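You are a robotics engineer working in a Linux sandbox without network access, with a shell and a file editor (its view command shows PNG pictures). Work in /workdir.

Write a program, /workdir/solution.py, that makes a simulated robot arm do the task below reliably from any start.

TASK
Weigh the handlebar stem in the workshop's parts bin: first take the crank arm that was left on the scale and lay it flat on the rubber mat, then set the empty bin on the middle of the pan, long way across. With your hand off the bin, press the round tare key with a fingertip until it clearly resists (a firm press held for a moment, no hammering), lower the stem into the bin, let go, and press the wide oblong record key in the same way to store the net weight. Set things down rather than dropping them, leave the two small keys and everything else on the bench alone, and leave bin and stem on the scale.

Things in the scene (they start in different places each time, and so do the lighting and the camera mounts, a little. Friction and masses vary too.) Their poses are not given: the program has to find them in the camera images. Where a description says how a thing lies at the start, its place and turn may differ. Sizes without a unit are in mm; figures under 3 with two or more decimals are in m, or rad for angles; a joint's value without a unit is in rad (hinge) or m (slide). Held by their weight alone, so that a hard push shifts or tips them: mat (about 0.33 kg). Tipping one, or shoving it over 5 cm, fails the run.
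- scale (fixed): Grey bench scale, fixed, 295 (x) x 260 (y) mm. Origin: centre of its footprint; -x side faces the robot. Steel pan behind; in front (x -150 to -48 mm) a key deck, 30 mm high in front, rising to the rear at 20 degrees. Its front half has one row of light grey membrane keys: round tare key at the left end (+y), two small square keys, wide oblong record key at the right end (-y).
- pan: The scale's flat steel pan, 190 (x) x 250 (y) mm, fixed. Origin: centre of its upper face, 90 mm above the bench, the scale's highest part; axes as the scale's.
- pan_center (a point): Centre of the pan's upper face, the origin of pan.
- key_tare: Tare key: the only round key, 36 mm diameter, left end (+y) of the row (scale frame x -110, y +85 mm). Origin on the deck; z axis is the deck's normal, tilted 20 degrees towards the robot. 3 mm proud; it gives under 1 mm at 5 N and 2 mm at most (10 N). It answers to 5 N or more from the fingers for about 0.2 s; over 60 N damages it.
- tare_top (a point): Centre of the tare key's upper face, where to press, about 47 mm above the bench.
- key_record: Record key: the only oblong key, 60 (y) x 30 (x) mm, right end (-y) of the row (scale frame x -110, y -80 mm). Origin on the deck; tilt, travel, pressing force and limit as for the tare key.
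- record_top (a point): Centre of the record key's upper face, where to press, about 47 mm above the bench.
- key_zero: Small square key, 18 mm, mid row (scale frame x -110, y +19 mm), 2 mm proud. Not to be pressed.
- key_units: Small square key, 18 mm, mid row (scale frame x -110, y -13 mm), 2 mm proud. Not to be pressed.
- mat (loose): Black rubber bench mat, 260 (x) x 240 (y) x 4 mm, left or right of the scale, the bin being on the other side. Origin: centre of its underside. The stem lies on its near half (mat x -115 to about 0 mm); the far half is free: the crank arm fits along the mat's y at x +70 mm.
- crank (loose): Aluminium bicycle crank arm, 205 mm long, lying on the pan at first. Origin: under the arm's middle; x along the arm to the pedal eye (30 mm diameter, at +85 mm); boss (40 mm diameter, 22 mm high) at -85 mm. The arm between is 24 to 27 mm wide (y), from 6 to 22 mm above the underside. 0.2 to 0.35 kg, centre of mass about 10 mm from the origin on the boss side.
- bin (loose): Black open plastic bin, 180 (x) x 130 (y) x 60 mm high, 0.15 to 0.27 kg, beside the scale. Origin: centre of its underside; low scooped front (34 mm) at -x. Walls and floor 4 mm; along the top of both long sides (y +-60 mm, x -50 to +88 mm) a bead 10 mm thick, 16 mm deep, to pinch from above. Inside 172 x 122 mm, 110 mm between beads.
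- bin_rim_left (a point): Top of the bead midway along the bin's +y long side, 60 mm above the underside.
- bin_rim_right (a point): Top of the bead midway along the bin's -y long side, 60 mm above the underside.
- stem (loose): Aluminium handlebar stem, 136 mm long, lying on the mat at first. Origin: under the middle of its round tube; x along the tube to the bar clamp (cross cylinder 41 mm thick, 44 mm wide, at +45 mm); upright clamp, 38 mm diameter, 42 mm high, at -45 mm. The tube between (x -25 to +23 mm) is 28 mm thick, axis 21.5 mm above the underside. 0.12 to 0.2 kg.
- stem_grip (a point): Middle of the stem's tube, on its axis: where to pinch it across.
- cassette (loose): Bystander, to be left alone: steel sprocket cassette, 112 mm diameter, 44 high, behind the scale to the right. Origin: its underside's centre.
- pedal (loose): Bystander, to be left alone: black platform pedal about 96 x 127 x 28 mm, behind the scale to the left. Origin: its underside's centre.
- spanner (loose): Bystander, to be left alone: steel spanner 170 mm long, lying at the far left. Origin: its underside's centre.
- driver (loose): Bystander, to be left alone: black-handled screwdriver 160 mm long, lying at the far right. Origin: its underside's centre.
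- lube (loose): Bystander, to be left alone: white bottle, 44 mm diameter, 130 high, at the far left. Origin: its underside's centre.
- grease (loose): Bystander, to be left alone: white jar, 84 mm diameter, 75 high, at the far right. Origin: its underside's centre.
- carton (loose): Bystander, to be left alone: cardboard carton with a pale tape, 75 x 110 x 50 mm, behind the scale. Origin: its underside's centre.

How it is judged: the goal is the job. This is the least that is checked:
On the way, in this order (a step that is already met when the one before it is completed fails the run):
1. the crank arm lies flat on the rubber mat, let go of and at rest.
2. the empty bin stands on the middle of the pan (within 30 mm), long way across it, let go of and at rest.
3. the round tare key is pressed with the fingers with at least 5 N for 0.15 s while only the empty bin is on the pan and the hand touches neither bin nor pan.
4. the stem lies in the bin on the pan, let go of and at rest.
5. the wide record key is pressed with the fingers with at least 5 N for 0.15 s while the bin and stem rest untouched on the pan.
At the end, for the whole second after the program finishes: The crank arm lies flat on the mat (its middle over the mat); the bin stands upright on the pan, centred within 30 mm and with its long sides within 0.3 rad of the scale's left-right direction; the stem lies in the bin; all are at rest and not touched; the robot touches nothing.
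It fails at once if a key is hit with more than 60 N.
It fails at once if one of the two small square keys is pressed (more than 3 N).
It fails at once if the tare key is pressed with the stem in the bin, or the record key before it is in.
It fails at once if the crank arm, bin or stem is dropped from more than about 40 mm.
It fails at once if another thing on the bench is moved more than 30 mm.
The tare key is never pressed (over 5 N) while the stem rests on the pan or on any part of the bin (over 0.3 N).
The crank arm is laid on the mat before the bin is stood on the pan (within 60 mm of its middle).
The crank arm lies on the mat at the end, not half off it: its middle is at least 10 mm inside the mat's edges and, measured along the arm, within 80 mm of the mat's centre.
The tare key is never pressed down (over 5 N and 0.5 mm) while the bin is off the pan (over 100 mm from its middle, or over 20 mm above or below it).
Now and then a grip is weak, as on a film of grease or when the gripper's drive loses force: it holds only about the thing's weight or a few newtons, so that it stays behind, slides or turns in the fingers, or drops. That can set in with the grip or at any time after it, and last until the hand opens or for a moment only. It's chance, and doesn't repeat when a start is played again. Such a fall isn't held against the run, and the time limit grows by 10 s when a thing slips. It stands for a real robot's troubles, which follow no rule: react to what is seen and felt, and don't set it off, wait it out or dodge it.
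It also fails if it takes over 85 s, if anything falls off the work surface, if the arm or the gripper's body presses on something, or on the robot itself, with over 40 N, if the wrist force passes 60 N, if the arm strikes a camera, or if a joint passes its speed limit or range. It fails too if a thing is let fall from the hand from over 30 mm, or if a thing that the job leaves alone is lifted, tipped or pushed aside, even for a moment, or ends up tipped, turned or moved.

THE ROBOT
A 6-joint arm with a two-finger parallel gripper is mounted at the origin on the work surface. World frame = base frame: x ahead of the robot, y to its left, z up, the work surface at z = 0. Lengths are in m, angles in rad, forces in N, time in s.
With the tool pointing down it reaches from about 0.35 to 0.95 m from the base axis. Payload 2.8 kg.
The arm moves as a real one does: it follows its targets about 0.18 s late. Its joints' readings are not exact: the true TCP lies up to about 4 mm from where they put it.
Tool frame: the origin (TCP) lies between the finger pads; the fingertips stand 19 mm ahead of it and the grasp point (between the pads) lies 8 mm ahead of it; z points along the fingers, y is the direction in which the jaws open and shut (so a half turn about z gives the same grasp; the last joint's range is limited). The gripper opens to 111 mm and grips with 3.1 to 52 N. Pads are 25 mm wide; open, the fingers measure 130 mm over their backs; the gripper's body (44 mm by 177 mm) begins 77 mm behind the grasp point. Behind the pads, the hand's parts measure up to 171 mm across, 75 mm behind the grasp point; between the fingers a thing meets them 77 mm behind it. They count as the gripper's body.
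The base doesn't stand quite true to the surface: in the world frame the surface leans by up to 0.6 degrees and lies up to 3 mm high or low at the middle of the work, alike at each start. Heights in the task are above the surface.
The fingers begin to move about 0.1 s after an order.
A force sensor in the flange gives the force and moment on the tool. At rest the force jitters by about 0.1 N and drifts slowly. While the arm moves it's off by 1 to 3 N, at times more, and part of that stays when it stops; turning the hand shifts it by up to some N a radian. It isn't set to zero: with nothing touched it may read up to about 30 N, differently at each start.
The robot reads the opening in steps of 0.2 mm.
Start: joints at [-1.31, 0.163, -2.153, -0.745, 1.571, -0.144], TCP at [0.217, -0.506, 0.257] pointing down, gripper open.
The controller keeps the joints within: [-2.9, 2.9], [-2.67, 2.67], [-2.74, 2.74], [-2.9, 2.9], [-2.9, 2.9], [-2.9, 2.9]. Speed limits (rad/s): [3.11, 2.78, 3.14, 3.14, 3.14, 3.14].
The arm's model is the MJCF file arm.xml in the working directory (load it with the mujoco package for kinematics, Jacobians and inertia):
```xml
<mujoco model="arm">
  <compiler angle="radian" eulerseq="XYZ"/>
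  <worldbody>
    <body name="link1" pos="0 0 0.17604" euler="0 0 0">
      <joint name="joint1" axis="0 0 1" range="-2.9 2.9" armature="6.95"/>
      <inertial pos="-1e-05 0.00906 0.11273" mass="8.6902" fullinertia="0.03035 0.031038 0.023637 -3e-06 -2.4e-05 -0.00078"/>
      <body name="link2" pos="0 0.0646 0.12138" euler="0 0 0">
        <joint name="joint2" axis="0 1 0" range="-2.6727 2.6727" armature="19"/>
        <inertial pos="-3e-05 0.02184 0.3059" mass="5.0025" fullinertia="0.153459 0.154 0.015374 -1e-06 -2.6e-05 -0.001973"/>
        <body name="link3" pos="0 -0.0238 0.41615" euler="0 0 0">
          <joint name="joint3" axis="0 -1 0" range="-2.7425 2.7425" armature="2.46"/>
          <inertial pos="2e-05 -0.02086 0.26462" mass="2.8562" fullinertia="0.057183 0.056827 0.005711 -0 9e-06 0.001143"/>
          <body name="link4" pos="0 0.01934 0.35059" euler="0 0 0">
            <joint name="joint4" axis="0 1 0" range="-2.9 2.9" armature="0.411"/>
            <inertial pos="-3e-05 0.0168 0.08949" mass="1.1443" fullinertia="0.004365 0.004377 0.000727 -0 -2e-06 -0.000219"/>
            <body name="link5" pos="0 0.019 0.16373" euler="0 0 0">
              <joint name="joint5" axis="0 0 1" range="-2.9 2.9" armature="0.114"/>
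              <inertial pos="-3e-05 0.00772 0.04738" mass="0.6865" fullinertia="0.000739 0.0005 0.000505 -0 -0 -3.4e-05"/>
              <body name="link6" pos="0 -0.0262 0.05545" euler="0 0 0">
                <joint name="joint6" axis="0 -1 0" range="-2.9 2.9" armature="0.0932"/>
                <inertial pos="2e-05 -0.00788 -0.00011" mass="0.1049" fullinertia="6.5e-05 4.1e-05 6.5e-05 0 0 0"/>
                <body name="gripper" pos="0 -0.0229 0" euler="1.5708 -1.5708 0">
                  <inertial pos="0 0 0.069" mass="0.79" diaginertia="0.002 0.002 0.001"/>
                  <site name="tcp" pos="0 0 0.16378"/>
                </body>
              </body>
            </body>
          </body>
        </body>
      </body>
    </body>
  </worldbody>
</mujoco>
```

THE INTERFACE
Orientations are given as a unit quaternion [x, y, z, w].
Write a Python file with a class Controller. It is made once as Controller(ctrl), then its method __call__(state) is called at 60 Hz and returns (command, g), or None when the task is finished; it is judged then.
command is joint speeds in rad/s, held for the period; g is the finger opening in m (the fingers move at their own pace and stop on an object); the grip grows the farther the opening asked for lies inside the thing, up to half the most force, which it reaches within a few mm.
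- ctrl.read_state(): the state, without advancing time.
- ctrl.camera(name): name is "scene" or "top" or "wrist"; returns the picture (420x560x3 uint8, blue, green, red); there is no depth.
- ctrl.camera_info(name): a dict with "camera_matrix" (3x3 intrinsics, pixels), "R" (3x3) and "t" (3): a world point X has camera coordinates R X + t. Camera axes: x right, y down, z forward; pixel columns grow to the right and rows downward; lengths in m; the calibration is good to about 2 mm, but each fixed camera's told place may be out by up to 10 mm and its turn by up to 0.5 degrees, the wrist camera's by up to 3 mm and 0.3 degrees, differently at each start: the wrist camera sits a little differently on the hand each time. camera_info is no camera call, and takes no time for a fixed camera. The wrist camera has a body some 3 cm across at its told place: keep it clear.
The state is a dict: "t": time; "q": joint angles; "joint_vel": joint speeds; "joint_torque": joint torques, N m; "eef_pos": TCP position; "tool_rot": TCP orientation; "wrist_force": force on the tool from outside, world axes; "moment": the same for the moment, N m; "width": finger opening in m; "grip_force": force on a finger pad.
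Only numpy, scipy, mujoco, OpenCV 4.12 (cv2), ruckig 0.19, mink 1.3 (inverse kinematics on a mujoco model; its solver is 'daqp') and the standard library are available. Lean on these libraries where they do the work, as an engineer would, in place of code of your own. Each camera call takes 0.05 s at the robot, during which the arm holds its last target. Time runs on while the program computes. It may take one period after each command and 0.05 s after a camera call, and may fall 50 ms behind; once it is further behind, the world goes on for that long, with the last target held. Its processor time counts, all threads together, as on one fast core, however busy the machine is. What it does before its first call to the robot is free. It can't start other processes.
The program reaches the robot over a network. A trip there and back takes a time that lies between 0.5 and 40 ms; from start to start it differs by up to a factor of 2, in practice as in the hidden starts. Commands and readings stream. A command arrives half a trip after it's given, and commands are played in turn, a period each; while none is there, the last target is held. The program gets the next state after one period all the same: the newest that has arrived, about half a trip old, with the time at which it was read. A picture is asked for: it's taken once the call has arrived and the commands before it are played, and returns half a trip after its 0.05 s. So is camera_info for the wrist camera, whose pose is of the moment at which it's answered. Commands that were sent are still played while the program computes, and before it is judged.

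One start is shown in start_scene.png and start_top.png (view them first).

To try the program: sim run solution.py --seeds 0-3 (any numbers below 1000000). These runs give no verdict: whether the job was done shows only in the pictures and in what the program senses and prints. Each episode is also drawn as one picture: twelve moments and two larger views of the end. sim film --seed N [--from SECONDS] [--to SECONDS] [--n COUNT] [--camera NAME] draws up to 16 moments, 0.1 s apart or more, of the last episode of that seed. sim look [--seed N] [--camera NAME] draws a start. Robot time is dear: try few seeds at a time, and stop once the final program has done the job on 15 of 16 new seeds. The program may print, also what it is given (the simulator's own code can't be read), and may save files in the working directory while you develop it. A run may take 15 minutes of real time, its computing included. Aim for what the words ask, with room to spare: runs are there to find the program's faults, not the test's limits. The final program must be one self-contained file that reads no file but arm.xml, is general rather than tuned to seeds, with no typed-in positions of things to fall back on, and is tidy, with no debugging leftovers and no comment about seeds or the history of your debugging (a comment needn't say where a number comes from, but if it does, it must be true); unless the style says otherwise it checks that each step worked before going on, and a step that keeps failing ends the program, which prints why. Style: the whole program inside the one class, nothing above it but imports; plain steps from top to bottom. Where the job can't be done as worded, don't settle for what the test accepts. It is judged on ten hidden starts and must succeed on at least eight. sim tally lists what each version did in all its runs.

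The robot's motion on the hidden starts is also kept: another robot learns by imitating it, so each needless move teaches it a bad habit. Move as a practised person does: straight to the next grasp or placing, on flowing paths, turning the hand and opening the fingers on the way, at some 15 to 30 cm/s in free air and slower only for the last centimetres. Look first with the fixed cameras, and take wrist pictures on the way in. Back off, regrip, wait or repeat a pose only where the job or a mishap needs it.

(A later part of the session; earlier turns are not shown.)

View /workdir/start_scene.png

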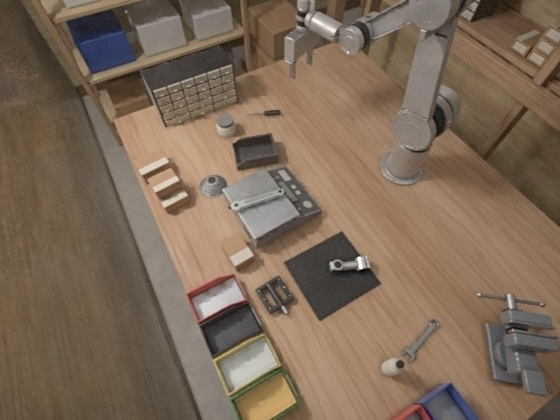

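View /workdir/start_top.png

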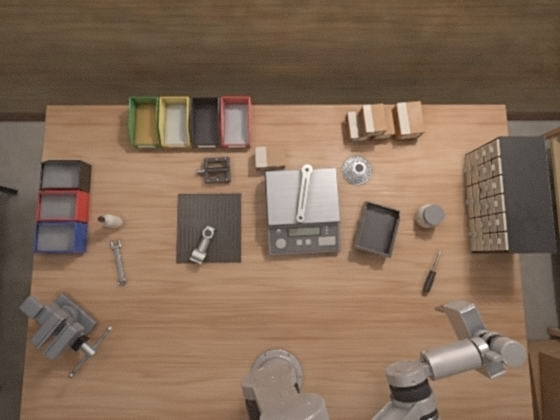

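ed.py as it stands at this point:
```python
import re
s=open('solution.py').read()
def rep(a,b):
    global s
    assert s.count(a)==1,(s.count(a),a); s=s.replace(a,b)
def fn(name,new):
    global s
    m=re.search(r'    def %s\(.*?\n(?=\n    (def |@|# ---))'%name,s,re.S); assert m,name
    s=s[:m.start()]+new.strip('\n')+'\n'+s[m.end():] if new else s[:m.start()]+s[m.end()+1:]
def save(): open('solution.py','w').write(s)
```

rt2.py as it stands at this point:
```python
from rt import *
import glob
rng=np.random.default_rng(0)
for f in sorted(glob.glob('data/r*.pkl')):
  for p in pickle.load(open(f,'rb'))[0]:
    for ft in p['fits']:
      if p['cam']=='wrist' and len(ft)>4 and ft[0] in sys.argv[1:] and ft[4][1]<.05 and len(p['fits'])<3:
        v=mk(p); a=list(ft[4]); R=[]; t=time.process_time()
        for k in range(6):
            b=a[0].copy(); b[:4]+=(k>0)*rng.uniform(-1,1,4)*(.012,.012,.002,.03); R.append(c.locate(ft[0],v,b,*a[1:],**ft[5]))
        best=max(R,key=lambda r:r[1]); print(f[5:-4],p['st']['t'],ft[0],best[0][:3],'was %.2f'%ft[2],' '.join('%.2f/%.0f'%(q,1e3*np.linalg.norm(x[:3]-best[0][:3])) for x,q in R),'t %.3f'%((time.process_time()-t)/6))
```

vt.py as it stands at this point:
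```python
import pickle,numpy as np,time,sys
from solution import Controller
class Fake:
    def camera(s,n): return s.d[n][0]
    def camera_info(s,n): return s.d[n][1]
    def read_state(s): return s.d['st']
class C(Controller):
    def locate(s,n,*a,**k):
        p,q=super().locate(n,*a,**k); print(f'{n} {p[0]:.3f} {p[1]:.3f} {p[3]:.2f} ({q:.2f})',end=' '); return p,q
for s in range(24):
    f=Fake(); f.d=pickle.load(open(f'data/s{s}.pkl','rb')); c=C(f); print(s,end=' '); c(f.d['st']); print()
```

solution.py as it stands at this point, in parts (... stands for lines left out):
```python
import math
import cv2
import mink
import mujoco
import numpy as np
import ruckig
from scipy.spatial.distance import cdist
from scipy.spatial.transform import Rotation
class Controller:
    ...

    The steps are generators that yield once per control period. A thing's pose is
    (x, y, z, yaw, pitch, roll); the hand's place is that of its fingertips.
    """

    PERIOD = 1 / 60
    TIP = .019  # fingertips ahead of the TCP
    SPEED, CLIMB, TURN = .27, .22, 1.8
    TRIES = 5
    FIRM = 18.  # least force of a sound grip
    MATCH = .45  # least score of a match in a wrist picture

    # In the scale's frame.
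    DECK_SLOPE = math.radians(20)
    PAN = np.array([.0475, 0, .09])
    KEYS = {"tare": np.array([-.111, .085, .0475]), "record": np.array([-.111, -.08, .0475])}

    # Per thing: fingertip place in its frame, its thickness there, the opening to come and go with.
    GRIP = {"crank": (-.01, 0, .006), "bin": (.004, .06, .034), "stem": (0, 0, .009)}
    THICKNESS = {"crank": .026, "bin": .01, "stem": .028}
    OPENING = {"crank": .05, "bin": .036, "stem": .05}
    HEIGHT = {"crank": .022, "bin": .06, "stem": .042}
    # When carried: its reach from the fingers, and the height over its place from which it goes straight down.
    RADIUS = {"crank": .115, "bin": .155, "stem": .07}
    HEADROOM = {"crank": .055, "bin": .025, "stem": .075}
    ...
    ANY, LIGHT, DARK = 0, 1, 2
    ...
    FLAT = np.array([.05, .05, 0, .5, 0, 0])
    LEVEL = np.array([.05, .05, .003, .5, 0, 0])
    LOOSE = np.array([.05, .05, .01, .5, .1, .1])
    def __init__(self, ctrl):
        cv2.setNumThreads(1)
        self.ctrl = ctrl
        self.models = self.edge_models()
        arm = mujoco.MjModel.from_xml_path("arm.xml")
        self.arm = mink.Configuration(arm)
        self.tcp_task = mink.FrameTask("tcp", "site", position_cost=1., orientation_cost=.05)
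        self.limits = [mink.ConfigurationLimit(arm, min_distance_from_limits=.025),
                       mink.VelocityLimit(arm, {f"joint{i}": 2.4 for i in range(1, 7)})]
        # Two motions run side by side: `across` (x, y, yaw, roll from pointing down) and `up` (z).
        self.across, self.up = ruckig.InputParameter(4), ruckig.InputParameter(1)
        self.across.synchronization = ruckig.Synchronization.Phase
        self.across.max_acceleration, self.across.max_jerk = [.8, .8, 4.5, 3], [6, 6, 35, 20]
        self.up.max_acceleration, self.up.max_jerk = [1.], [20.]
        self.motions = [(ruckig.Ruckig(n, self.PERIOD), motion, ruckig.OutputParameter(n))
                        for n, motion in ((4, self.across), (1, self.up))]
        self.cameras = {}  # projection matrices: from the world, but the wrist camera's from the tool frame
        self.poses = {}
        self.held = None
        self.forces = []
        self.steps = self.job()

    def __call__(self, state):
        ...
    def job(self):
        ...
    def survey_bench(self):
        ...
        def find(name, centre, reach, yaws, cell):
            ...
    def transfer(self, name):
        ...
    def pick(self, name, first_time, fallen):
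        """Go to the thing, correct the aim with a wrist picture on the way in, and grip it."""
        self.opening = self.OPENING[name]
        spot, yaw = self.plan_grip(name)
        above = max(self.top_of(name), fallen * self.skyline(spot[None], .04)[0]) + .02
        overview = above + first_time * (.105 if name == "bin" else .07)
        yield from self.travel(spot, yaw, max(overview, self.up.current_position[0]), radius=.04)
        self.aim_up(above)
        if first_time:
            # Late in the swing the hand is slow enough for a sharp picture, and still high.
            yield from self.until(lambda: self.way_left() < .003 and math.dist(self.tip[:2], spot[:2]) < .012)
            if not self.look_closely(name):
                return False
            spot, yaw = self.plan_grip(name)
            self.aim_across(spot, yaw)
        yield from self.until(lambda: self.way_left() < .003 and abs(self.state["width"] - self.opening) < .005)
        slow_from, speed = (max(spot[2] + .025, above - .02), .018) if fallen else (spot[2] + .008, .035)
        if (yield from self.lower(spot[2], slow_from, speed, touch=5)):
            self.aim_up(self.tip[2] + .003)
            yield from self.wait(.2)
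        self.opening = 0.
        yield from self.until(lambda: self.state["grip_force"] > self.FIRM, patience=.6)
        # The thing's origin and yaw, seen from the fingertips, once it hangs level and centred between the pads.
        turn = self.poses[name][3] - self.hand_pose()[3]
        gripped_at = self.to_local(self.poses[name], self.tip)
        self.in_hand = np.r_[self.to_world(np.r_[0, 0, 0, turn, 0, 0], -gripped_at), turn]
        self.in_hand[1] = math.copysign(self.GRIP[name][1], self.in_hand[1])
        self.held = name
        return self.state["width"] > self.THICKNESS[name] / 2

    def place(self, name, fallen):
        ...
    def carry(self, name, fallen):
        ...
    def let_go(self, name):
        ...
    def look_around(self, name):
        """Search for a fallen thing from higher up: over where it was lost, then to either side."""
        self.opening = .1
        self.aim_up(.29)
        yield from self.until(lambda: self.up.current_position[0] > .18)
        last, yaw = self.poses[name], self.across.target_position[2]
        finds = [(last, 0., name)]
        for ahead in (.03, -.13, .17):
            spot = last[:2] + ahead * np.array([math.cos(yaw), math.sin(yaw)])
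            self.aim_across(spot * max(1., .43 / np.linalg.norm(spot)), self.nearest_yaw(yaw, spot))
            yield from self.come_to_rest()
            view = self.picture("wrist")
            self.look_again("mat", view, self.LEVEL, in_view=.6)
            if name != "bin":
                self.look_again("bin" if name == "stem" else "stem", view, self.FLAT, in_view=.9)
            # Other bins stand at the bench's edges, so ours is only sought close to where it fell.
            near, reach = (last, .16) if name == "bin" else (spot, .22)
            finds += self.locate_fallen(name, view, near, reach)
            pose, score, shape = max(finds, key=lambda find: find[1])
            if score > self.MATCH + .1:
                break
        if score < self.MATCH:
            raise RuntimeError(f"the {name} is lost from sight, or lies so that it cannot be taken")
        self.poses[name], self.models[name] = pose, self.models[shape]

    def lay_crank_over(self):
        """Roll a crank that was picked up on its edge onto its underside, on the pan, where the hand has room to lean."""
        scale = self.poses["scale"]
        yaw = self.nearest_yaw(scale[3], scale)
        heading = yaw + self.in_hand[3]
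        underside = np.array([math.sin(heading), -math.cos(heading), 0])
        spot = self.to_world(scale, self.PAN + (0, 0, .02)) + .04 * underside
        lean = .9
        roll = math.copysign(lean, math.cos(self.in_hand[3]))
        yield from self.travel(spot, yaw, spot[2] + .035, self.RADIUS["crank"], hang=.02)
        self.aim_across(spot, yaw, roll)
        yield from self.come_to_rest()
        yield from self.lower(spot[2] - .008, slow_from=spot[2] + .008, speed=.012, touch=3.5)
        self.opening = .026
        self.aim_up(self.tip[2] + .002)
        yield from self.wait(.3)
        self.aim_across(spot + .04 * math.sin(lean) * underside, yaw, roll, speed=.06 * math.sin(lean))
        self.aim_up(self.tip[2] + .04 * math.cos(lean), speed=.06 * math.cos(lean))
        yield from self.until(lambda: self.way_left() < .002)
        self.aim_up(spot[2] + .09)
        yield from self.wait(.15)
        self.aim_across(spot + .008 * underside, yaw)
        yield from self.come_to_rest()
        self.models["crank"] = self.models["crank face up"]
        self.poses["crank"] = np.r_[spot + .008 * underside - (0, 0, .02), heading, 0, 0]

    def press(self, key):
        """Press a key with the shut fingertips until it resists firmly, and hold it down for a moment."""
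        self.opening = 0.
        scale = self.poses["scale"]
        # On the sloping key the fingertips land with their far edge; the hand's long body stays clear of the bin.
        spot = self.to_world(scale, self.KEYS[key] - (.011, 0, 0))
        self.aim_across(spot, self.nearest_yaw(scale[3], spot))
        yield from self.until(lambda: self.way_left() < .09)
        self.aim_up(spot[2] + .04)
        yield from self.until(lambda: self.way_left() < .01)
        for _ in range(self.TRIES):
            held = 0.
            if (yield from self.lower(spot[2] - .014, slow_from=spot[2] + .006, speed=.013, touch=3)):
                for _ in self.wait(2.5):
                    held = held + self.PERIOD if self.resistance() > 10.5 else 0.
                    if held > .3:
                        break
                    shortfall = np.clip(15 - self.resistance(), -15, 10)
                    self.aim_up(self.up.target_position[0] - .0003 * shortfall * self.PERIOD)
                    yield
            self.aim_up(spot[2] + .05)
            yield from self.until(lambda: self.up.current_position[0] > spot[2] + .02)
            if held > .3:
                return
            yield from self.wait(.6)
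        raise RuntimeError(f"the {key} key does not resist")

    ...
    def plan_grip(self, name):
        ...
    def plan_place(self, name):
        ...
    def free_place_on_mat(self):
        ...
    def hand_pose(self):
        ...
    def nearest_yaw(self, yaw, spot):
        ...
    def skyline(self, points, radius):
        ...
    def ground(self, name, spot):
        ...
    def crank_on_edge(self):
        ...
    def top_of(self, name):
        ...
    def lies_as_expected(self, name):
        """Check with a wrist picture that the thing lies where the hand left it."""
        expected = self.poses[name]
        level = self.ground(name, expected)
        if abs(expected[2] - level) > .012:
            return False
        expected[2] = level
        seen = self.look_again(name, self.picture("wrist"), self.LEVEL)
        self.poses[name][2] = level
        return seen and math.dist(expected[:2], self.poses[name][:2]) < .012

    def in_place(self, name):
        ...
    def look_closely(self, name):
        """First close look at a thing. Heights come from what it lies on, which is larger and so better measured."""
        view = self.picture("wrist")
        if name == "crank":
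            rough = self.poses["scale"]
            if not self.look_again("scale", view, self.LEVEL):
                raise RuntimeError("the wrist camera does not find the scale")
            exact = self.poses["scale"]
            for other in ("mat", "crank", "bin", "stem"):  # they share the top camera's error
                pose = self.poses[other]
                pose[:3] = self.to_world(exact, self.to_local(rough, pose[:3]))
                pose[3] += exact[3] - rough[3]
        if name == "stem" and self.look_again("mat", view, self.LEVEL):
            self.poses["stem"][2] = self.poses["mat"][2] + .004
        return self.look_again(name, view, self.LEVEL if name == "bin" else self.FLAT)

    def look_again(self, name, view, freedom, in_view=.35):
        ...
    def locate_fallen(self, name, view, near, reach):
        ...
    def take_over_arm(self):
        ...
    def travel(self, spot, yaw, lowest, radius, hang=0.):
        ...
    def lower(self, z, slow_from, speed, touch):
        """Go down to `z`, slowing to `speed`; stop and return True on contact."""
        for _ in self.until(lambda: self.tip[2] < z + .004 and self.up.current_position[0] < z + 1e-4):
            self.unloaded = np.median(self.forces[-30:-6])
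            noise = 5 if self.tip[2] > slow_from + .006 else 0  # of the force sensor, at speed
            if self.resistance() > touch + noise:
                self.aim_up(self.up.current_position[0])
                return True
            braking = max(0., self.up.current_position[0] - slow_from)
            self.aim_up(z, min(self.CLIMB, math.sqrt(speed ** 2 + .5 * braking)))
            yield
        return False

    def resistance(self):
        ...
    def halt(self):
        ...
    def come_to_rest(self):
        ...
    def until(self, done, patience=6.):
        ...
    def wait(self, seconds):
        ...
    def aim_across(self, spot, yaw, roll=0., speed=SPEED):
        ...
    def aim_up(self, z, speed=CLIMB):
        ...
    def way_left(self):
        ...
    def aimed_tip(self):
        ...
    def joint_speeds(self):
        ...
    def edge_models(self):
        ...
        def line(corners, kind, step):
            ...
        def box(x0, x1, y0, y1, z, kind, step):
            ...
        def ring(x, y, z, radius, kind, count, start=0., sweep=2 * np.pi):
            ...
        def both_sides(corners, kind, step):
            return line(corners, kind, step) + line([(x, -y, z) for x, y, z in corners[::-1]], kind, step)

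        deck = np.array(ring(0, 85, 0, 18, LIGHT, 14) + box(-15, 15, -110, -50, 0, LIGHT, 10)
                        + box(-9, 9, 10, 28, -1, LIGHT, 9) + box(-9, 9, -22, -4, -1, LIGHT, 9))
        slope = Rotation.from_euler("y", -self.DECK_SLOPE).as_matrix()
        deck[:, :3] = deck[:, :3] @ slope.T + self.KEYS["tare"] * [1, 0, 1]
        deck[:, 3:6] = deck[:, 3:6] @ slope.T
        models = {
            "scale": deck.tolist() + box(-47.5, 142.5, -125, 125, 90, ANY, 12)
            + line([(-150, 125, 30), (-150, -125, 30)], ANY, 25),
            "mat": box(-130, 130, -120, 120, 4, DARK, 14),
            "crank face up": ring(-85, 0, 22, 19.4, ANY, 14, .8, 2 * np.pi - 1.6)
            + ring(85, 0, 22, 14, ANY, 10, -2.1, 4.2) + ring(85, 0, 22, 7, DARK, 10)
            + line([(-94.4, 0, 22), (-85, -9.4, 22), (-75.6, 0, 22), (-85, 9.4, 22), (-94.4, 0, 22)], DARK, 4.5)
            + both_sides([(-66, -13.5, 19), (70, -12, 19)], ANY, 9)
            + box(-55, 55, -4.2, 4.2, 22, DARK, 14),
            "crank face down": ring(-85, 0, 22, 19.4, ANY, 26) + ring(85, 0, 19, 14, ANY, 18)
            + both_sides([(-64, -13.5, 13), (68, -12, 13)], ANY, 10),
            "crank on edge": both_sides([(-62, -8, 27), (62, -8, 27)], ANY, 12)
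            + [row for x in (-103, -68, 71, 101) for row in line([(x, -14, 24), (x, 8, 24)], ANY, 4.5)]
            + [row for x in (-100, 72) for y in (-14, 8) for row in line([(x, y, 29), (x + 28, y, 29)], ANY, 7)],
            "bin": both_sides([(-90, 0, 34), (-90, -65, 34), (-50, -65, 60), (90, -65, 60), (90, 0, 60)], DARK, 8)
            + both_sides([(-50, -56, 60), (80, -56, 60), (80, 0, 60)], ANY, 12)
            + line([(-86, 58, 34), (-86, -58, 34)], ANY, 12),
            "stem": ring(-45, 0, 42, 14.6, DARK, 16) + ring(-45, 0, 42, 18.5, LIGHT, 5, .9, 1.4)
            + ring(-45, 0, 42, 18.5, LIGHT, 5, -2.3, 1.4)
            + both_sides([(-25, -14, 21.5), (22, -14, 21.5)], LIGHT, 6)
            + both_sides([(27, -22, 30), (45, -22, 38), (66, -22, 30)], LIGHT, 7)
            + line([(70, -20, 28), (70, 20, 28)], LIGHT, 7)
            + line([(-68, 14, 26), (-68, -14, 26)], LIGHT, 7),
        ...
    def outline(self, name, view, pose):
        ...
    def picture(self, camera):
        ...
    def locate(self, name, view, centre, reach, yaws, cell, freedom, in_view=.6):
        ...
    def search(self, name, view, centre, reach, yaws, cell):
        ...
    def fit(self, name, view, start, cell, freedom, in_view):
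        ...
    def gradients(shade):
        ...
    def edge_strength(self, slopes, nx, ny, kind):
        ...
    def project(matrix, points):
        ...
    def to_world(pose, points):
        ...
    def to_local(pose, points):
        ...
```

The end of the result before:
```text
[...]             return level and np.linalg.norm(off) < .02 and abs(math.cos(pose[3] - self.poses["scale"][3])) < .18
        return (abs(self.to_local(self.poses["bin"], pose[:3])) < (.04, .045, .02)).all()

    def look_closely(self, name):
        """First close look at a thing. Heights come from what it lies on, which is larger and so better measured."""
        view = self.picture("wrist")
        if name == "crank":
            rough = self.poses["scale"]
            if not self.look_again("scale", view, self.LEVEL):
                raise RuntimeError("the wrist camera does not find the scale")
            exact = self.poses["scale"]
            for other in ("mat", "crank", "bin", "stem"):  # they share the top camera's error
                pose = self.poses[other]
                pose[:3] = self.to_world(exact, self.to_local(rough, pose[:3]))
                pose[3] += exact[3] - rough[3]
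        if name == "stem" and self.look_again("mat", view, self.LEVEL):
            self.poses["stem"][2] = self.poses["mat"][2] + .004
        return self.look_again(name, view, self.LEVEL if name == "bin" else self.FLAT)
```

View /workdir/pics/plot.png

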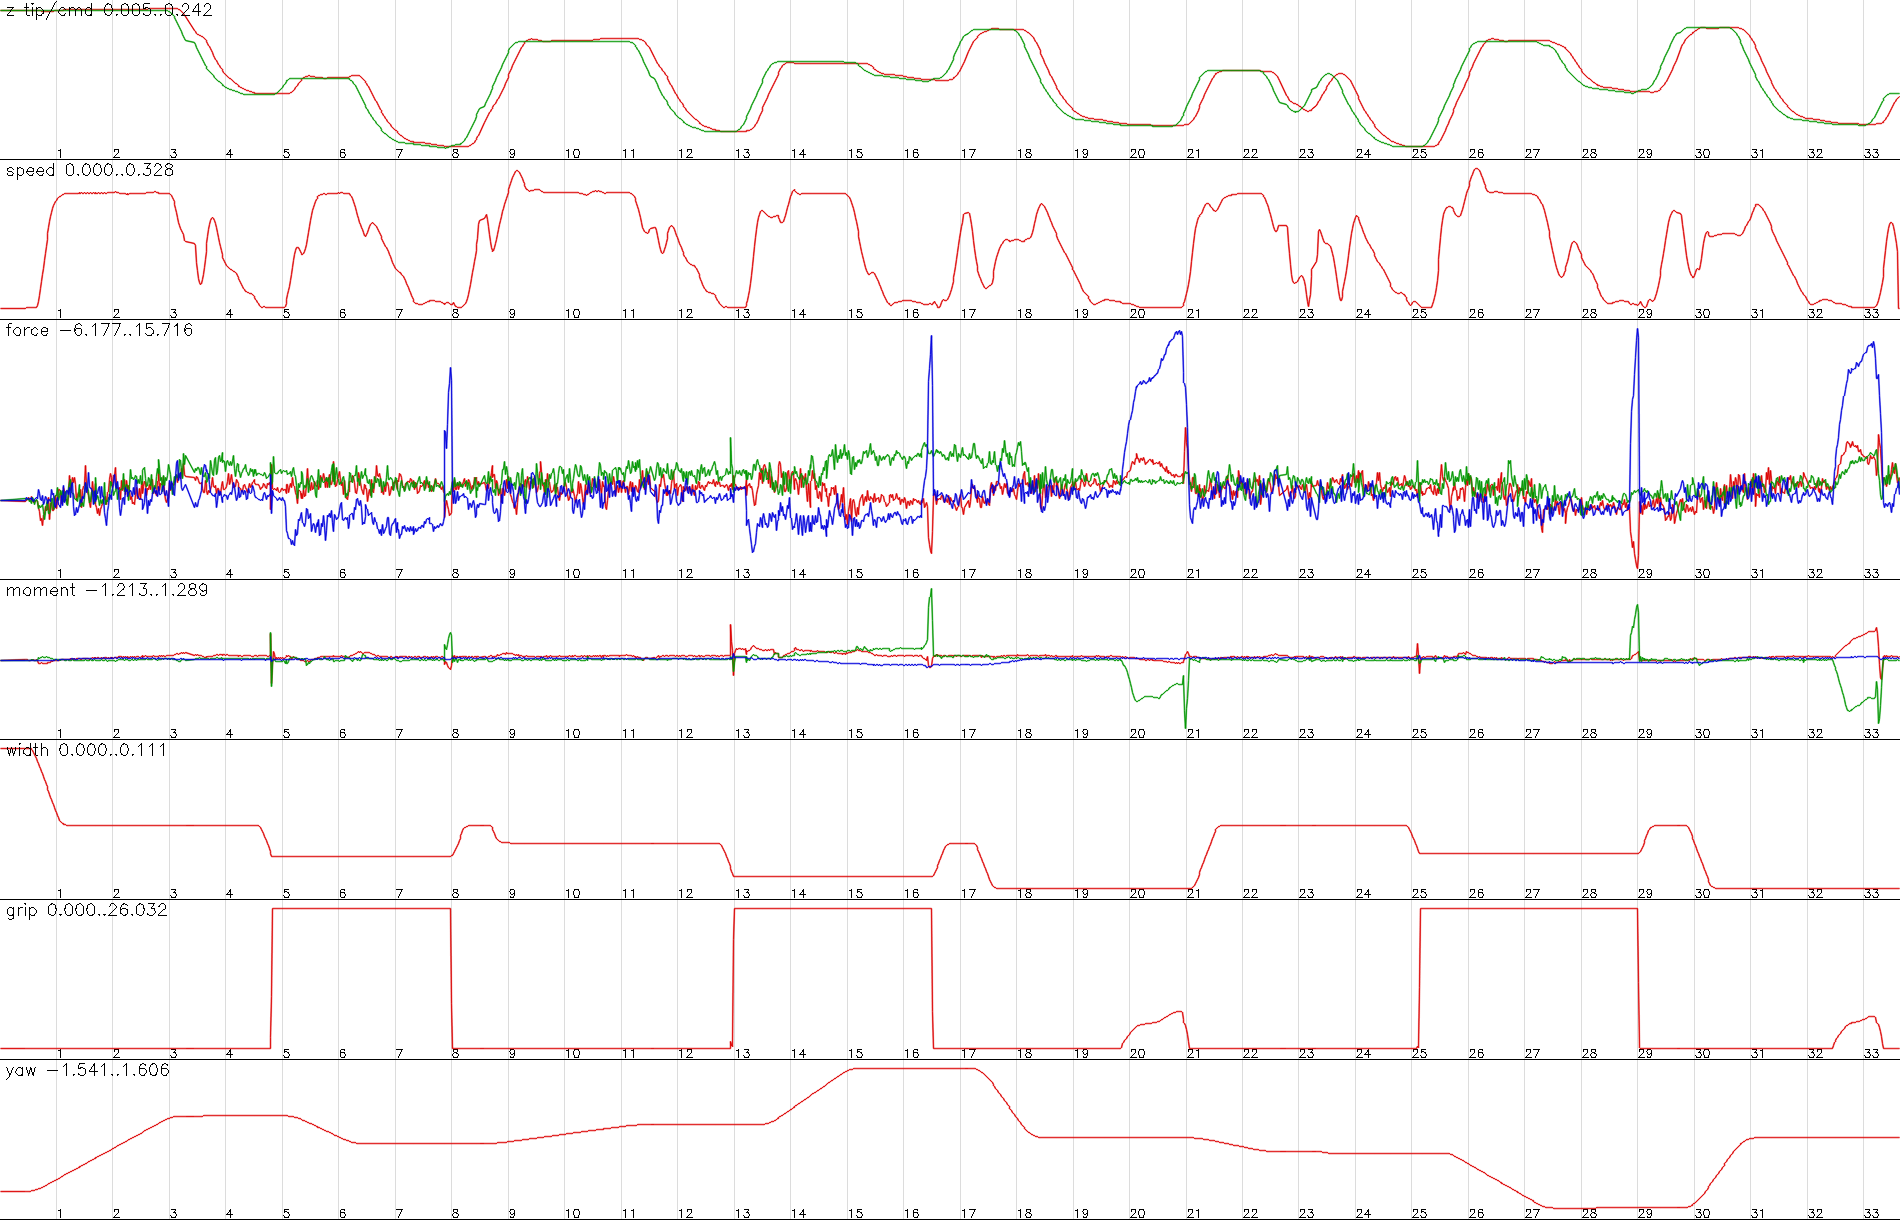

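```bash
cd /workdir; export OMP_NUM_THREADS=1; sed -i 's/4\*(r-b)/7*(r-b)/' rt.py; python - <<'E'
from ed import *
rep("(22, -14, 21.5)], LIGHT, 6)","(22, -14, 21.5)], ANY, 8)")
rep("[(27, -22, 30), (45, -22, 38), (66, -22, 30)]","[(27, -22, 30), (45, -22, 41), (66, -22, 37)]")
rep("line([(70, -20, 28), (70, 20, 28)], LIGHT, 7)","line([(67.5, -20, 37), (67.5, 20, 37)], LIGHT, 7) + line([(61.5, -20, 37), (61.5, 20, 37)], ANY, 10)")
rep("line([(-68, 14, 26), (-68, -14, 26)]","line([(-68, 14, 33), (-68, -14, 33)]")
save()
E
python rt2.py stem; python vt.py | grep -o 'stem.*' | paste - - -
```

```text
r1 22.3167 stem [ 0.5421 -0.2613  0.0057] was 0.59 0.58/1 0.58/1 0.59/2 0.59/2 0.61/0 0.58/2 t 0.037
r1 27.925 stem [0.6689 0.1076 0.0938] was 0.53 0.71/0 0.71/0 0.71/0 0.70/0 0.71/0 0.71/0 t 0.037
r100 22.6583 stem [ 0.4843  0.4237 -0.0015] was 0.45 0.63/1 0.61/1 0.61/2 0.61/2 0.62/2 0.63/0 t 0.034
r100 23.2417 stem [0.4841 0.4227 0.0005] was 0.60 0.73/0 0.73/0 0.73/0 0.73/0 0.73/0 0.73/0 t 0.036
r100 29.6917 stem [0.5919 0.0257 0.0989] was 0.53 0.74/0 0.73/0 0.73/0 0.73/0 0.74/0 0.73/0 t 0.033
r101 23.2833 stem [ 0.5635 -0.2457  0.0067] was 0.50 0.67/0 0.66/1 0.67/0 0.65/1 0.65/2 0.66/1 t 0.035
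r101 29.0833 stem [0.6411 0.1143 0.0955] was 0.52 0.74/0 0.76/0 0.74/0 0.76/0 0.76/0 0.74/0 t 0.037
r101f 23.4083 stem [ 0.5633 -0.2459  0.0043] was 0.48 0.62/1 0.58/3 0.58/3 0.69/0 0.65/1 0.69/0 t 0.038
r102 21.9417 stem [ 0.4555  0.3902 -0.0041] was 0.83 0.82/2 0.78/4 0.81/2 0.78/4 0.84/0 0.84/0 t 0.035
r102 27.9917 stem [0.6365 0.0015 0.0903] was 0.66 0.78/0 0.78/0 0.78/0 0.78/0 0.78/0 0.78/0 t 0.035
r103 23.0167 stem [ 0.4309 -0.3544  0.005 ] was 0.75 0.73/0 0.71/1 0.72/0 0.73/0 0.70/1 0.69/1 t 0.037
r103 28.8417 stem [0.588  0.0009 0.0949] was 0.79 0.84/0 0.84/0 0.84/0 0.84/0 0.84/0 0.84/0 t 0.035
r104 22.4083 stem [0.4215 0.4434 0.0003] was 0.78 0.80/0 0.80/0 0.80/1 0.78/2 0.80/0 0.79/1 t 0.035
r104 28.4417 stem [0.5931 0.0361 0.0965] was 0.72 0.76/0 0.76/0 0.77/0 0.76/0 0.76/0 0.76/0 t 0.037
r105 22.3667 stem [ 0.4924  0.4007 -0.0006] was 0.60 0.78/1 0.77/2 0.78/0 0.75/2 0.76/1 0.78/0 t 0.037
r105 28.6083 stem [ 0.6017 -0.0357  0.0955] was 0.65 0.76/0 0.76/0 0.76/0 0.76/0 0.76/0 0.77/0 t 0.038
r17 30.8667 stem [0.523  0.3567 0.0013] was 0.65 0.71/2 0.69/3 0.69/3 0.71/1 0.74/0 0.73/1 t 0.040
r17 36.5333 stem [ 0.5968 -0.0291  0.0978] was 0.68 0.82/0 0.82/0 0.83/0 0.83/0 0.82/0 0.83/0 t 0.040
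r2 20.85 stem [ 0.4268  0.2987 -0.001 ] was 0.69 0.74/1 0.76/0 0.67/3 0.74/1 0.71/2 0.73/1 t 0.037
r2 27.4917 stem [ 0.5854 -0.0727  0.0935] was 0.68 0.77/0 0.78/0 0.78/0 0.78/0 0.77/0 0.77/0 t 0.036
r21 22.075 stem [ 0.4565  0.4475 -0.0003] was 0.72 0.75/1 0.74/1 0.75/0 0.73/1 0.75/0 0.72/2 t 0.038
r21 27.8917 stem [0.6182 0.0481 0.0959] was 0.66 0.78/0 0.79/0 0.78/0 0.78/0 0.78/0 0.77/0 t 0.040
r3f 50.4833 stem [ 0.5491 -0.308   0.0057] was 0.73 0.77/1 0.76/1 0.77/0 0.77/1 0.78/0 0.78/1 t 0.038
r3f 56.2333 stem [0.6411 0.0513 0.096 ] was 0.70 0.78/0 0.78/0 0.78/0 0.78/0 0.78/0 0.78/0 t 0.037
r4f 31.35 stem [ 0.5433  0.2718 -0.0004] was 0.76 0.83/0 0.82/2 0.83/0 0.78/1 0.81/1 0.79/1 t 0.037
r4f 37.0917 stem [ 0.6344 -0.0791  0.0918] was 0.77 0.80/0 0.80/0 0.81/0 0.81/0 0.81/0 0.80/0 t 0.041
r5f 22.3917 stem [ 0.478  -0.3206  0.0037] was 0.71 0.77/1 0.78/0 0.78/0 0.78/0 0.69/2 0.71/2 t 0.038
r5f 40.25 stem [0.6443 0.0133 0.0921] was 0.34 0.78/0 0.78/0 0.78/0 0.78/0 0.78/0 0.78/0 t 0.039
stem 0.431 0.417 2.84 (0.61) 	stem 0.540 -0.245 0.64 (0.64) 	stem 0.433 0.303 4.12 (0.47) 
stem 0.550 -0.310 2.31 (0.61) 	stem 0.537 0.276 3.44 (0.64) 	stem 0.478 -0.316 1.62 (0.55) 
stem 0.464 0.393 3.26 (0.62) 	stem 0.571 -0.269 1.94 (0.64) 	stem 0.489 0.304 4.79 (0.64) 
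stem 0.488 -0.353 2.26 (0.55) 	stem 0.583 0.322 1.24 (0.67) 	stem 0.470 0.259 3.77 (0.68) 
stem 0.481 -0.325 2.62 (0.62) 	stem 0.401 -0.429 2.82 (0.64) 	stem 0.470 -0.398 3.26 (0.66) 
stem 0.459 0.352 2.86 (0.58) 	stem 0.465 -0.465 3.59 (0.62) 	stem 0.509 0.363 3.09 (0.64) 
stem 0.469 -0.380 1.62 (0.66) 	stem 0.485 -0.423 2.26 (0.54) 	stem 0.452 -0.438 3.11 (0.55) 
stem 0.467 0.458 2.99 (0.50) 	stem 0.441 -0.346 3.02 (0.64) 	stem 0.541 0.383 3.15 (0.63)
```

```bash
cd /workdir; python - <<'E'
from ed import *
rep("z + 1e-4):","z + 1e-4, patience=10):")
rep('''        seen = self.look_again(name, self.picture("wrist"), self.LEVEL)
''','''        view = self.picture("wrist")
        if name == "stem" and self.grip_weakened:  # a dangling stem may have nudged the bin
            self.look_again("bin", view, self.FLAT)
        seen = self.look_again(name, view, self.LEVEL)
''')
rep("        self.held = None\n        self.forces = []\n","        self.opening = 0.\n        self.held, self.in_hand, self.grip_weakened = None, None, False\n        self.forces, self.unloaded = [], 0.  # upward wrist force so far, and its level before a contact\n")
rep("Roll a crank that was picked up on its edge onto its underside, on the pan, where the hand has room to lean.","Roll a crank picked up on its edge onto its underside: on the pan, where the hand has room to lean.")
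rep("the opening to come and go with.","the opening to come and go with, its height.")
rep(".27, .22, 1.8",".27, .22, 1.8  # across, up or down, about the vertical")
save()
E
awk 'length>120' solution.py; python -m pyflakes solution.py 2>&1 | head; sed -n '425,$p' solution.py; sim run solution.py --seeds 2000-2003;  sim run solution.py --seeds 2004-2007
```

```text
    def look_again(self, name, view, freedom, in_view=.35):
        """Update a thing's pose from a wrist picture; False if it is not about where expected."""
        yaws = self.poses[name][3] + np.linspace(-.1, .1, 5)
        if name in self.GRIP:
            yaws = np.r_[yaws, yaws + np.pi]
        pose, score = self.locate(name, view, self.poses[name], .03, yaws % (2 * np.pi), .003, freedom, in_view)
        if score > self.MATCH:
            self.poses[name] = pose
        return score > self.MATCH

    def locate_fallen(self, name, view, near, reach):
        """Matches (pose, score, shape) of a thing that lies on the bench or the pan, or else leans on something."""
        anyhow, finds = np.arange(0, 2 * np.pi, .08), []
        bench, pan = self.poses["scale"][2] + np.array([0, self.PAN[2]])
        for shape in ("crank face up", "crank face down", "crank on edge") if name == "crank" else (name,):
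            for level in (bench, pan):
                pose, _ = self.locate(shape, view, np.r_[near[:2], level, 0, 0, 0], reach, anyhow, .003, self.LEVEL)
                pose[2] = self.ground(name, pose)
                if abs(pose[2] - level) < .02:
                    finds.append((*self.fit(shape, view, pose, .003, self.FLAT, in_view=.8), shape))
        if any(score > .62 for _, score, _ in finds):
            return finds
        slants = [(bench, pitch, 0) for pitch in (-.5, -.2, .2, .5)]
        if name == "stem":
            slants += [(pan, pitch, 0) for pitch in (-.55, -.3, .3, .55)]
        if name == "bin":
            slants += [(bench, pitch, roll) for pitch in (-.35, 0, .35) for roll in (-.6, -.3, .3, .6)]
        half_size = {"crank": (.1, 0), "bin": (.09, .065), "stem": (.06, 0)}[name]
        for level, *tilt in slants:
            start = np.r_[near[:2], level + np.abs(np.sin(tilt)) @ half_size, 0, tilt]
            pose, score = self.locate(name, view, start, reach, anyhow, .004, self.LOOSE, in_view=.8)
            if pose[2] > self.ground(name, pose) - .005:
                finds.append((pose, score - .08, name))  # a freer fit always scores a little better
        return finds

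    # ------------------------------------------------------------------ moving

    def take_over_arm(self):
        """Start the motions where the arm stands, and read the cameras' calibration."""
        self.arm.update(self.state["q"])
        yaw = self.hand_pose()[3]
        self.across.current_position, self.up.current_position = [*self.tip[:2], yaw, 0], [self.tip[2]]
        self.aim_across(self.tip, yaw)
        self.aim_up(self.tip[2])
        for camera in ("top", "wrist"):
            info = self.ctrl.camera_info(camera)
            self.cameras[camera] = info["camera_matrix"] @ np.c_[info["R"], info["t"]]
        self.cameras["wrist"] @= np.vstack([np.c_[self.axes, self.state["eef_pos"]], (0, 0, 0, 1)])

    def travel(self, spot, yaw, lowest, radius, hang=0.):
        """Rise and swing over until nearly at `spot`; the load reaches `radius` out and `hang` down."""
        way = np.linspace(self.aimed_tip(), spot, 40)
        heights = self.skyline(way, radius) + hang
        cruise = max(lowest, heights.max() + .026)
        lift_off = (heights + .008 - .7 * np.linalg.norm(way[:, :2] - way[0, :2], axis=1)).max()
        self.aim_up(cruise)
        yield from self.until(lambda: self.up.current_position[0] > lift_off)
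        self.aim_across(spot, yaw)
        yield from self.until(lambda: self.way_left() < .04)

    def lower(self, z, slow_from, speed, touch):
        """Go down to `z`, slowing to `speed`; stop and return True on contact."""
        for _ in self.until(lambda: self.tip[2] < z + .004 and self.up.current_position[0] < z + 1e-4, patience=10):
            self.unloaded = np.median(self.forces[-30:-6])
            noise = 5 if self.tip[2] > slow_from + .006 else 0  # of the force sensor, at speed
            if self.resistance() > touch + noise:
                self.aim_up(self.up.current_position[0])
                return True
            braking = max(0., self.up.current_position[0] - slow_from)
            self.aim_up(z, min(self.CLIMB, math.sqrt(speed ** 2 + .5 * braking)))
            yield
        return False

    def resistance(self):
        """Upward force on the hand, over what the sensor read before contact."""
        return np.mean(self.forces[-2:]) - self.unloaded

    def halt(self):
        ahead = np.add(self.across.current_position, .25 * np.array(self.across.current_velocity))
        self.aim_across(ahead, ahead[2])
        self.aim_up(max(self.tip[2], self.up.current_position[0]))

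    def come_to_rest(self):
        yield from self.until(lambda: abs(self.tip[2] - self.up.target_position[0]) + self.way_left() < .005)

    def until(self, done, patience=6.):
        deadline = self.state["t"] + patience
        while not done() and self.state["t"] < deadline:
            yield

    def wait(self, seconds):
        yield from range(round(seconds / self.PERIOD))

    def aim_across(self, spot, yaw, roll=0., speed=SPEED):
        way = np.abs(np.subtract(spot[:2], self.across.current_position[:2])) + .01
        self.across.max_velocity = [*(speed * way / np.linalg.norm(way)), self.TURN, 1.]
        self.across.target_position = [*spot[:2], yaw, roll]

    def aim_up(self, z, speed=CLIMB):
        self.up.target_position, self.up.max_velocity = [z], [speed]

    def way_left(self):
        """Distance still to go across; a turn counts as the travel of a point 0.1 m out."""
        left = np.subtract(self.across.target_position, self.across.current_position)
        return np.linalg.norm(left * (1, 1, .1, .1))

    def aimed_tip(self):
        """The commanded fingertip place, which the arm follows a little later."""
        return np.r_[self.across.current_position[:2], self.up.current_position]

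    def joint_speeds(self):
        for generator, motion, step in self.motions:
            generator.update(motion, step)
            step.pass_to_input(motion)
        _, _, yaw, roll = self.across.current_position
        turn = mink.SO3.from_rpy_radians(np.pi + roll, 0, yaw)
        tcp = self.aimed_tip() - self.TIP * turn.as_matrix()[:, 2]
        self.tcp_task.set_target(mink.SE3.from_rotation_and_translation(turn, tcp))
        speeds = mink.solve_ik(self.arm, [self.tcp_task], self.PERIOD, "daqp", damping=1e-6, limits=self.limits)
        self.arm.integrate_inplace(speeds, self.PERIOD)
        return speeds

    # ------------------------------------------------------------------ seeing

    def edge_models(self):
        """Per thing, points on its visible edges: rows of position, tangent, kind."""
        ANY, LIGHT, DARK = self.ANY, self.LIGHT, self.DARK

        def line(corners, kind, step):
            rows = []
            corners = np.array(corners, float)
            for a, b in zip(corners, corners[1:]):
                length = np.linalg.norm(b - a)
                count = max(1, round(length / step))
                rows += [[*(a + (b - a) * (i + .5) / count) / 1000, *(b - a) / length, kind]
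                         for i in range(count)]
            return rows

        def box(x0, x1, y0, y1, z, kind, step):
            return line([(x0, y0, z), (x1, y0, z), (x1, y1, z), (x0, y1, z), (x0, y0, z)], kind, step)

        def ring(x, y, z, radius, kind, count, start=0., sweep=2 * np.pi):
            angles = start + sweep * (np.arange(count) + .5) / count
            return [[(x + radius * c) / 1000, (y + radius * s) / 1000, z / 1000, -s, c, 0, kind]
                    for c, s in zip(np.cos(angles), np.sin(angles))]

        def both_sides(corners, kind, step):
            return line(corners, kind, step) + line([(x, -y, z) for x, y, z in corners[::-1]], kind, step)

        deck = np.array(ring(0, 85, 0, 18, LIGHT, 14) + box(-15, 15, -110, -50, 0, LIGHT, 10)
                        + box(-9, 9, 10, 28, -1, LIGHT, 9) + box(-9, 9, -22, -4, -1, LIGHT, 9))
        slope = Rotation.from_euler("y", -self.DECK_SLOPE).as_matrix()
        deck[:, :3] = deck[:, :3] @ slope.T + self.KEYS["tare"] * [1, 0, 1]
        deck[:, 3:6] = deck[:, 3:6] @ slope.T
        models = {
            "scale": deck.tolist() + box(-47.5, 142.5, -125, 125, 90, ANY, 12)
            + line([(-150, 125, 30), (-150, -125, 30)], ANY, 25),
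            "mat": box(-130, 130, -120, 120, 4, DARK, 14),
            "crank face up": ring(-85, 0, 22, 19.4, ANY, 14, .8, 2 * np.pi - 1.6)
            + ring(85, 0, 22, 14, ANY, 10, -2.1, 4.2) + ring(85, 0, 22, 7, DARK, 10)
            + line([(-94.4, 0, 22), (-85, -9.4, 22), (-75.6, 0, 22), (-85, 9.4, 22), (-94.4, 0, 22)], DARK, 4.5)
            + both_sides([(-66, -13.5, 19), (70, -12, 19)], ANY, 9)
            + box(-55, 55, -4.2, 4.2, 22, DARK, 14),
            "crank face down": ring(-85, 0, 22, 19.4, ANY, 26) + ring(85, 0, 19, 14, ANY, 18)
            + both_sides([(-64, -13.5, 13), (68, -12, 13)], ANY, 10),
            "crank on edge": both_sides([(-62, -8, 27), (62, -8, 27)], ANY, 12)
            + [row for x in (-103, -68, 71, 101) for row in line([(x, -14, 24), (x, 8, 24)], ANY, 4.5)]
            + [row for x in (-100, 72) for y in (-14, 8) for row in line([(x, y, 29), (x + 28, y, 29)], ANY, 7)],
            "bin": both_sides([(-90, 0, 34), (-90, -65, 34), (-50, -65, 60), (90, -65, 60), (90, 0, 60)], DARK, 8)
            + both_sides([(-50, -56, 60), (80, -56, 60), (80, 0, 60)], ANY, 12)
            + line([(-86, 58, 34), (-86, -58, 34)], ANY, 12),
            "stem": ring(-45, 0, 42, 14.6, DARK, 16) + ring(-45, 0, 42, 18.5, LIGHT, 5, .9, 1.4)
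            + ring(-45, 0, 42, 18.5, LIGHT, 5, -2.3, 1.4)
            + both_sides([(-25, -14, 21.5), (22, -14, 21.5)], ANY, 8)
            + both_sides([(27, -22, 30), (45, -22, 41), (66, -22, 37)], LIGHT, 7)
            + line([(67.5, -20, 37), (67.5, 20, 37)], LIGHT, 7) + line([(61.5, -20, 37), (61.5, 20, 37)], ANY, 10)
            + line([(-68, 14, 33), (-68, -14, 33)], LIGHT, 7),
        }
        models["crank"] = models["crank face up"]
        return {name: np.array(rows) for name, rows in models.items()}

    def outline(self, name, view, pose):
        """The edge model as this camera sees it: a bin wall that faces it shows its foot as well."""
        model = self.models[name].copy()
        if name == "bin":
            sight = self.to_local(pose, view["eye"]) - model[:, :3]
            outward = sight[:, 0] * model[:, 4] - sight[:, 1] * model[:, 3]
            facing = (model[:, 6] == self.DARK) & (outward > .05 * sight[:, 2])
            foot = model[facing][::2] * (1, 1, 0, 1, 1, 0, 1)
            model[facing, 6] = self.ANY
            model = np.vstack([model[~facing], model[facing][1::2], foot])
        return model

    def picture(self, camera):
        """Take a picture; keep its brightness and redness, their gradients and the camera's pose."""
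        before = self.ctrl.read_state()
        image = self.ctrl.camera(camera)
        after = self.ctrl.read_state()
        free = np.ones(image.shape[:2], np.uint8)
        matrix = self.cameras[camera]
        if camera == "wrist":
            free[345:] = 0  # the hand's body
            for side in (-1, 1):
                finger = np.array([(x, side * (before["width"] / 2 + y), z) for x in (-.016, .016)
                                   for y, z in ((-.005, .02), (.012, .02), (-.005, -.06), (.024, -.06))])
                cv2.fillConvexPoly(free, cv2.convexHull(self.project(matrix, finger).astype(np.int32)), 0)
            # The hand is moving, and the picture dates from the start of the call's 0.05 s.
            share = 1 - .05 / max(after["t"] - before["t"], .05)
            turn = Rotation.from_quat([before["tool_rot"], after["tool_rot"]]).mean([1 - share, share]).as_matrix()
            tcp = (1 - share) * before["eef_pos"] + share * after["eef_pos"]
            matrix = matrix @ np.vstack([np.c_[turn.T, -turn.T @ tcp], (0, 0, 0, 1)])
        blue, green, red = cv2.split(image.astype(np.float32))
        total = blue + green + red + 60
        colour = 7 if camera == "wrist" else 4  # colour tells things from shadows, but is blurred from afar
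        shade = cv2.GaussianBlur(cv2.merge([cv2.log(total), colour * (red - blue) / total]), (0, 0), .7)
        return {"P": matrix, "eye": -np.linalg.solve(matrix[:, :3], matrix[:, 3]),
                "focal": math.sqrt(np.linalg.det(matrix[:, :3])),
                "shade": shade, "slopes": self.gradients(shade), "free": free}

    def locate(self, name, view, centre, reach, yaws, cell, freedom, in_view=.6):
        """Pose and score (0 to 1) of the best match within `reach` (x, y) of `centre`.

        The score falls if less than the share `in_view` of the thing's edges is in the picture.
        """
        starts = [centre, *self.search(name, view, centre, reach, yaws, cell)]
        fits = [self.fit(name, view, start, cell, freedom, in_view) for start in starts]
        # Parallel edges can trap a fit one edge off, so try the best one's neighbours too.
        best, _ = max(fits, key=lambda fit: fit[1])
        for spot in self.to_world(best, .006 * np.array([(1, 0, 0), (-1, 0, 0), (0, 1, 0), (0, -1, 0)])):
            fits.append(self.fit(name, view, np.r_[spot[:2], best[2:]], cell, freedom, in_view))
        return max(fits, key=lambda fit: fit[1])

    def search(self, name, view, centre, reach, yaws, cell):
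        """Slide the edge model over a plan view of the picture; return a few likely poses."""
        model = self.models[name]
        level = centre[2] + np.median(model[:, 2])
        span = np.ceil(np.broadcast_to(reach, 2) / cell).astype(int)
        border = int(1.4 * np.linalg.norm(model[:, :2], axis=1).max() / cell) + 2
        corner = centre[:2] - (span + border) * cell
        warp = view["P"] @ [[cell, 0, corner[0]], [0, cell, corner[1]], [0, 0, level], [0, 0, 1]]
        size = tuple(int(n) for n in 2 * (span + border) + 1)
        blur = max(.1, .3 * cell * view["focal"] / (view["eye"][2] - level))
        flags = cv2.INTER_LINEAR | cv2.WARP_INVERSE_MAP
        plan = cv2.warpPerspective(cv2.GaussianBlur(view["shade"], (0, 0), blur), warp, size,
                                   flags=flags, borderMode=cv2.BORDER_REPLICATE)
        free = cv2.warpPerspective(view["free"], warp, size, flags=flags)
        slopes = cv2.split(self.gradients(plan))
        maps, found = {}, []
        columns, rows = 2 * span + 1
        for yaw in yaws:
            pose = np.r_[centre[:3], yaw, centre[4:]]
            model = self.outline(name, view, pose)
            rays = self.to_world(pose, model[:, :3]) - view["eye"]
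            spots = view["eye"][:2] + rays[:, :2] * (level - view["eye"][2]) / rays[:, 2:]
            spots = np.clip(np.rint((spots - centre[:2]) / cell).astype(int) + border, 0, 2 * border)
            sectors = np.rint((np.arctan2(model[:, 4], model[:, 3]) + yaw) * 8 / np.pi + 4) % 16
            votes = np.zeros((rows, columns), np.float32)
            for (u, v), sector, kind in zip(spots.tolist(), sectors.tolist(), model[:, 6].tolist()):
                if (sector, kind) not in maps:
                    angle = sector * np.pi / 8
                    edge = self.edge_strength(slopes, math.cos(angle), math.sin(angle), kind)
                    edge = np.maximum(edge - .7 * cv2.blur(edge, (7, 7)), 0)  # soft shadows count less
                    edge = np.where(free, edge / (edge + .02), np.float32(.3))
                    maps[sector, kind] = edge + cv2.dilate(edge, None)
                votes += maps[sector, kind][v:v + rows, u:u + columns]
            for _ in range(3):
                _, best, _, at = cv2.minMaxLoc(votes)
                found.append((best, np.r_[centre[:2] + (at - span) * cell, pose[2:]]))
                cv2.circle(votes, at, 2, 0, -1)
        poses = []
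        for _, pose in sorted(found, key=lambda match: -match[0]):
            if len(poses) < 6 and all(math.dist(pose[:2], other[:2]) > 2 * cell or math.cos(pose[3] - other[3]) < .9
                                      for other in poses):
                poses.append(pose)
        return poses

    def fit(self, name, view, start, cell, freedom, in_view):
        """Pull the model onto the nearest edges; `freedom` is how far each coordinate may stray."""
        model, pose = self.outline(name, view, start), start.copy()
        pixels_per_metre = view["focal"] / math.dist(view["eye"], start[:3])
        wide, narrow = max(2., 1.5 * cell * pixels_per_metre), max(1.5, .0012 * pixels_per_metre)
        for radius in (wide, *np.linspace(wide, narrow, 4), narrow):
            world = self.to_world(pose, model[:, :3])
            pixels = self.project(view["P"], world)
            along = self.project(view["P"], self.to_world(pose, model[:, :3] + 1e-3 * model[:, 3:6])) - pixels
            normal = np.c_[along[:, 1], -along[:, 0]] / np.linalg.norm(along, axis=1)[:, None]
            offsets = np.linspace(-radius, radius, 21)
            probes = (pixels[:, None] + offsets[:, None] * normal[:, None]).astype(np.float32)
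            seen = cv2.remap(view["free"], probes, None, cv2.INTER_NEAREST).all(axis=1)
            slopes = cv2.split(cv2.remap(view["slopes"], probes, None, cv2.INTER_CUBIC))
            edge = self.edge_strength(slopes, normal[:, :1], normal[:, 1:], model[:, 6:])
            miss, peak = offsets[edge.argmax(axis=1)], edge.max(axis=1)
            weight = seen * (abs(miss) < radius) * peak / (peak + .02) / (1 + (1.5 * miss / radius) ** 4)
            moved = [self.project(view["P"], self.to_world(pose + nudge, model[:, :3])) for nudge in 1e-4 * np.eye(6)]
            jacobian = ((np.array(moved) - pixels) * normal).sum(axis=2).T / 1e-4
            prior = 1 / np.maximum(freedom, 1e-6) ** 2
            pose += np.linalg.solve(jacobian.T @ (weight[:, None] * jacobian) + np.diag(prior),
                                    jacobian.T @ (weight * miss) + prior * (start - pose))
        return pose, weight.sum() / max(seen.sum(), in_view * len(model))

    @staticmethod
    def gradients(shade):
        return cv2.merge([cv2.Sobel(shade, -1, 1, 0, scale=1 / 8), cv2.Sobel(shade, -1, 0, 1, scale=1 / 8)])

    def edge_strength(self, slopes, nx, ny, kind):
        """Contrast of the given kind across the normal, less the contrast along the edge."""
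        light_x, red_x, light_y, red_y = slopes
        light, red = light_x * nx + light_y * ny, red_x * nx + red_y * ny
        across = ((kind == self.ANY) * (abs(light) + abs(red)) + (kind == self.LIGHT) * light
                  - (kind == self.DARK) * (light + red))
        return np.maximum(across - abs(light_x * ny - light_y * nx), 0)

    @staticmethod
    def project(matrix, points):
        rays = points @ matrix[:, :3].T + matrix[:, 3]
        return rays[:, :2] / rays[:, 2:]

    @staticmethod
    def to_world(pose, points):
        return np.asarray(points) @ Rotation.from_euler("ZYX", pose[3:]).as_matrix().T + pose[:3]

    @staticmethod
    def to_local(pose, points):
        return (points - pose[:3]) @ Rotation.from_euler("ZYX", pose[3:]).as_matrix()
seed 2000: ran (36.88 s, 0.51 s of it while the program computed)
  peaks (forces smoothed over 0.04 s; joint_speed as a share of its limit): {'wrist_N': 15.34, 'joint_speed': 0.54}
  printed:
    4.9 s: the grip on the crank is weak.
    4.9 s: the crank slipped out of the fingers.
    5.6 s: the crank is not in its place yet.
    Done: the stem's net weight is recorded.
seed 2001: ran (34.55 s, 0.47 s of it while the program computed)
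  peaks (forces smoothed over 0.04 s; joint_speed as a share of its limit): {'wrist_N': 16.55, 'joint_speed': 0.63}
  printed:
    Done: the stem's net weight is recorded.
seed 2002: ran (34.35 s, 0.49 s of it while the program computed)
  peaks (forces smoothed over 0.04 s; joint_speed as a share of its limit): {'wrist_N': 14.63, 'joint_speed': 0.52}
  printed:
    Done: the stem's net weight is recorded.
seed 2003: ran (32.92 s, 0.51 s of it while the program computed)
  peaks (forces smoothed over 0.04 s; joint_speed as a share of its limit): {'wrist_N': 15.2, 'joint_speed': 0.66}
  printed:
    Done: the stem's net weight is recorded.
seed 2000 drawn, picture: /workdir/pics/film_62_2000.png
seed 2001 drawn, picture: /workdir/pics/film_62_2001.png
seed 2002 drawn, picture: /workdir/pics/film_62_2002.png
seed 2003 drawn, picture: /workdir/pics/film_62_2003.png
4 run
seed 2004: ran (34.25 s, 0.45 s of it while the program computed)
  peaks (forces smoothed over 0.04 s; joint_speed as a share of its limit): {'wrist_N': 15.79, 'joint_speed': 0.62}
  printed:
    Done: the stem's net weight is recorded.
seed 2005: ran (33.22 s, 0.49 s of it while the program computed)
  peaks (forces smoothed over 0.04 s; joint_speed as a share of its limit): {'wrist_N': 17.9, 'joint_speed': 0.52}
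  printed:
    Done: the stem's net weight is recorded.
seed 2006: ran (33.77 s, 0.47 s of it while the program computed)
  peaks (forces smoothed over 0.04 s; joint_speed as a share of its limit): {'wrist_N': 14.76, 'joint_speed': 0.65}
  printed:
    Done: the stem's net weight is recorded.
seed 2007: ran (33.82 s, 0.5 s of it while the program computed)
  peaks (forces smoothed over 0.04 s; joint_speed as a share of its limit): {'wrist_N': 16.07, 'joint_speed': 0.63}
  printed:
    Done: the stem's net weight is recorded.
seed 2004 drawn, picture: /workdir/pics/film_66_2004.png
seed 2005 drawn, picture: /workdir/pics/film_66_2005.png
seed 2006 drawn, picture: /workdir/pics/film_66_2006.png
seed 2007 drawn, picture: /workdir/pics/film_66_2007.png
4 run
```

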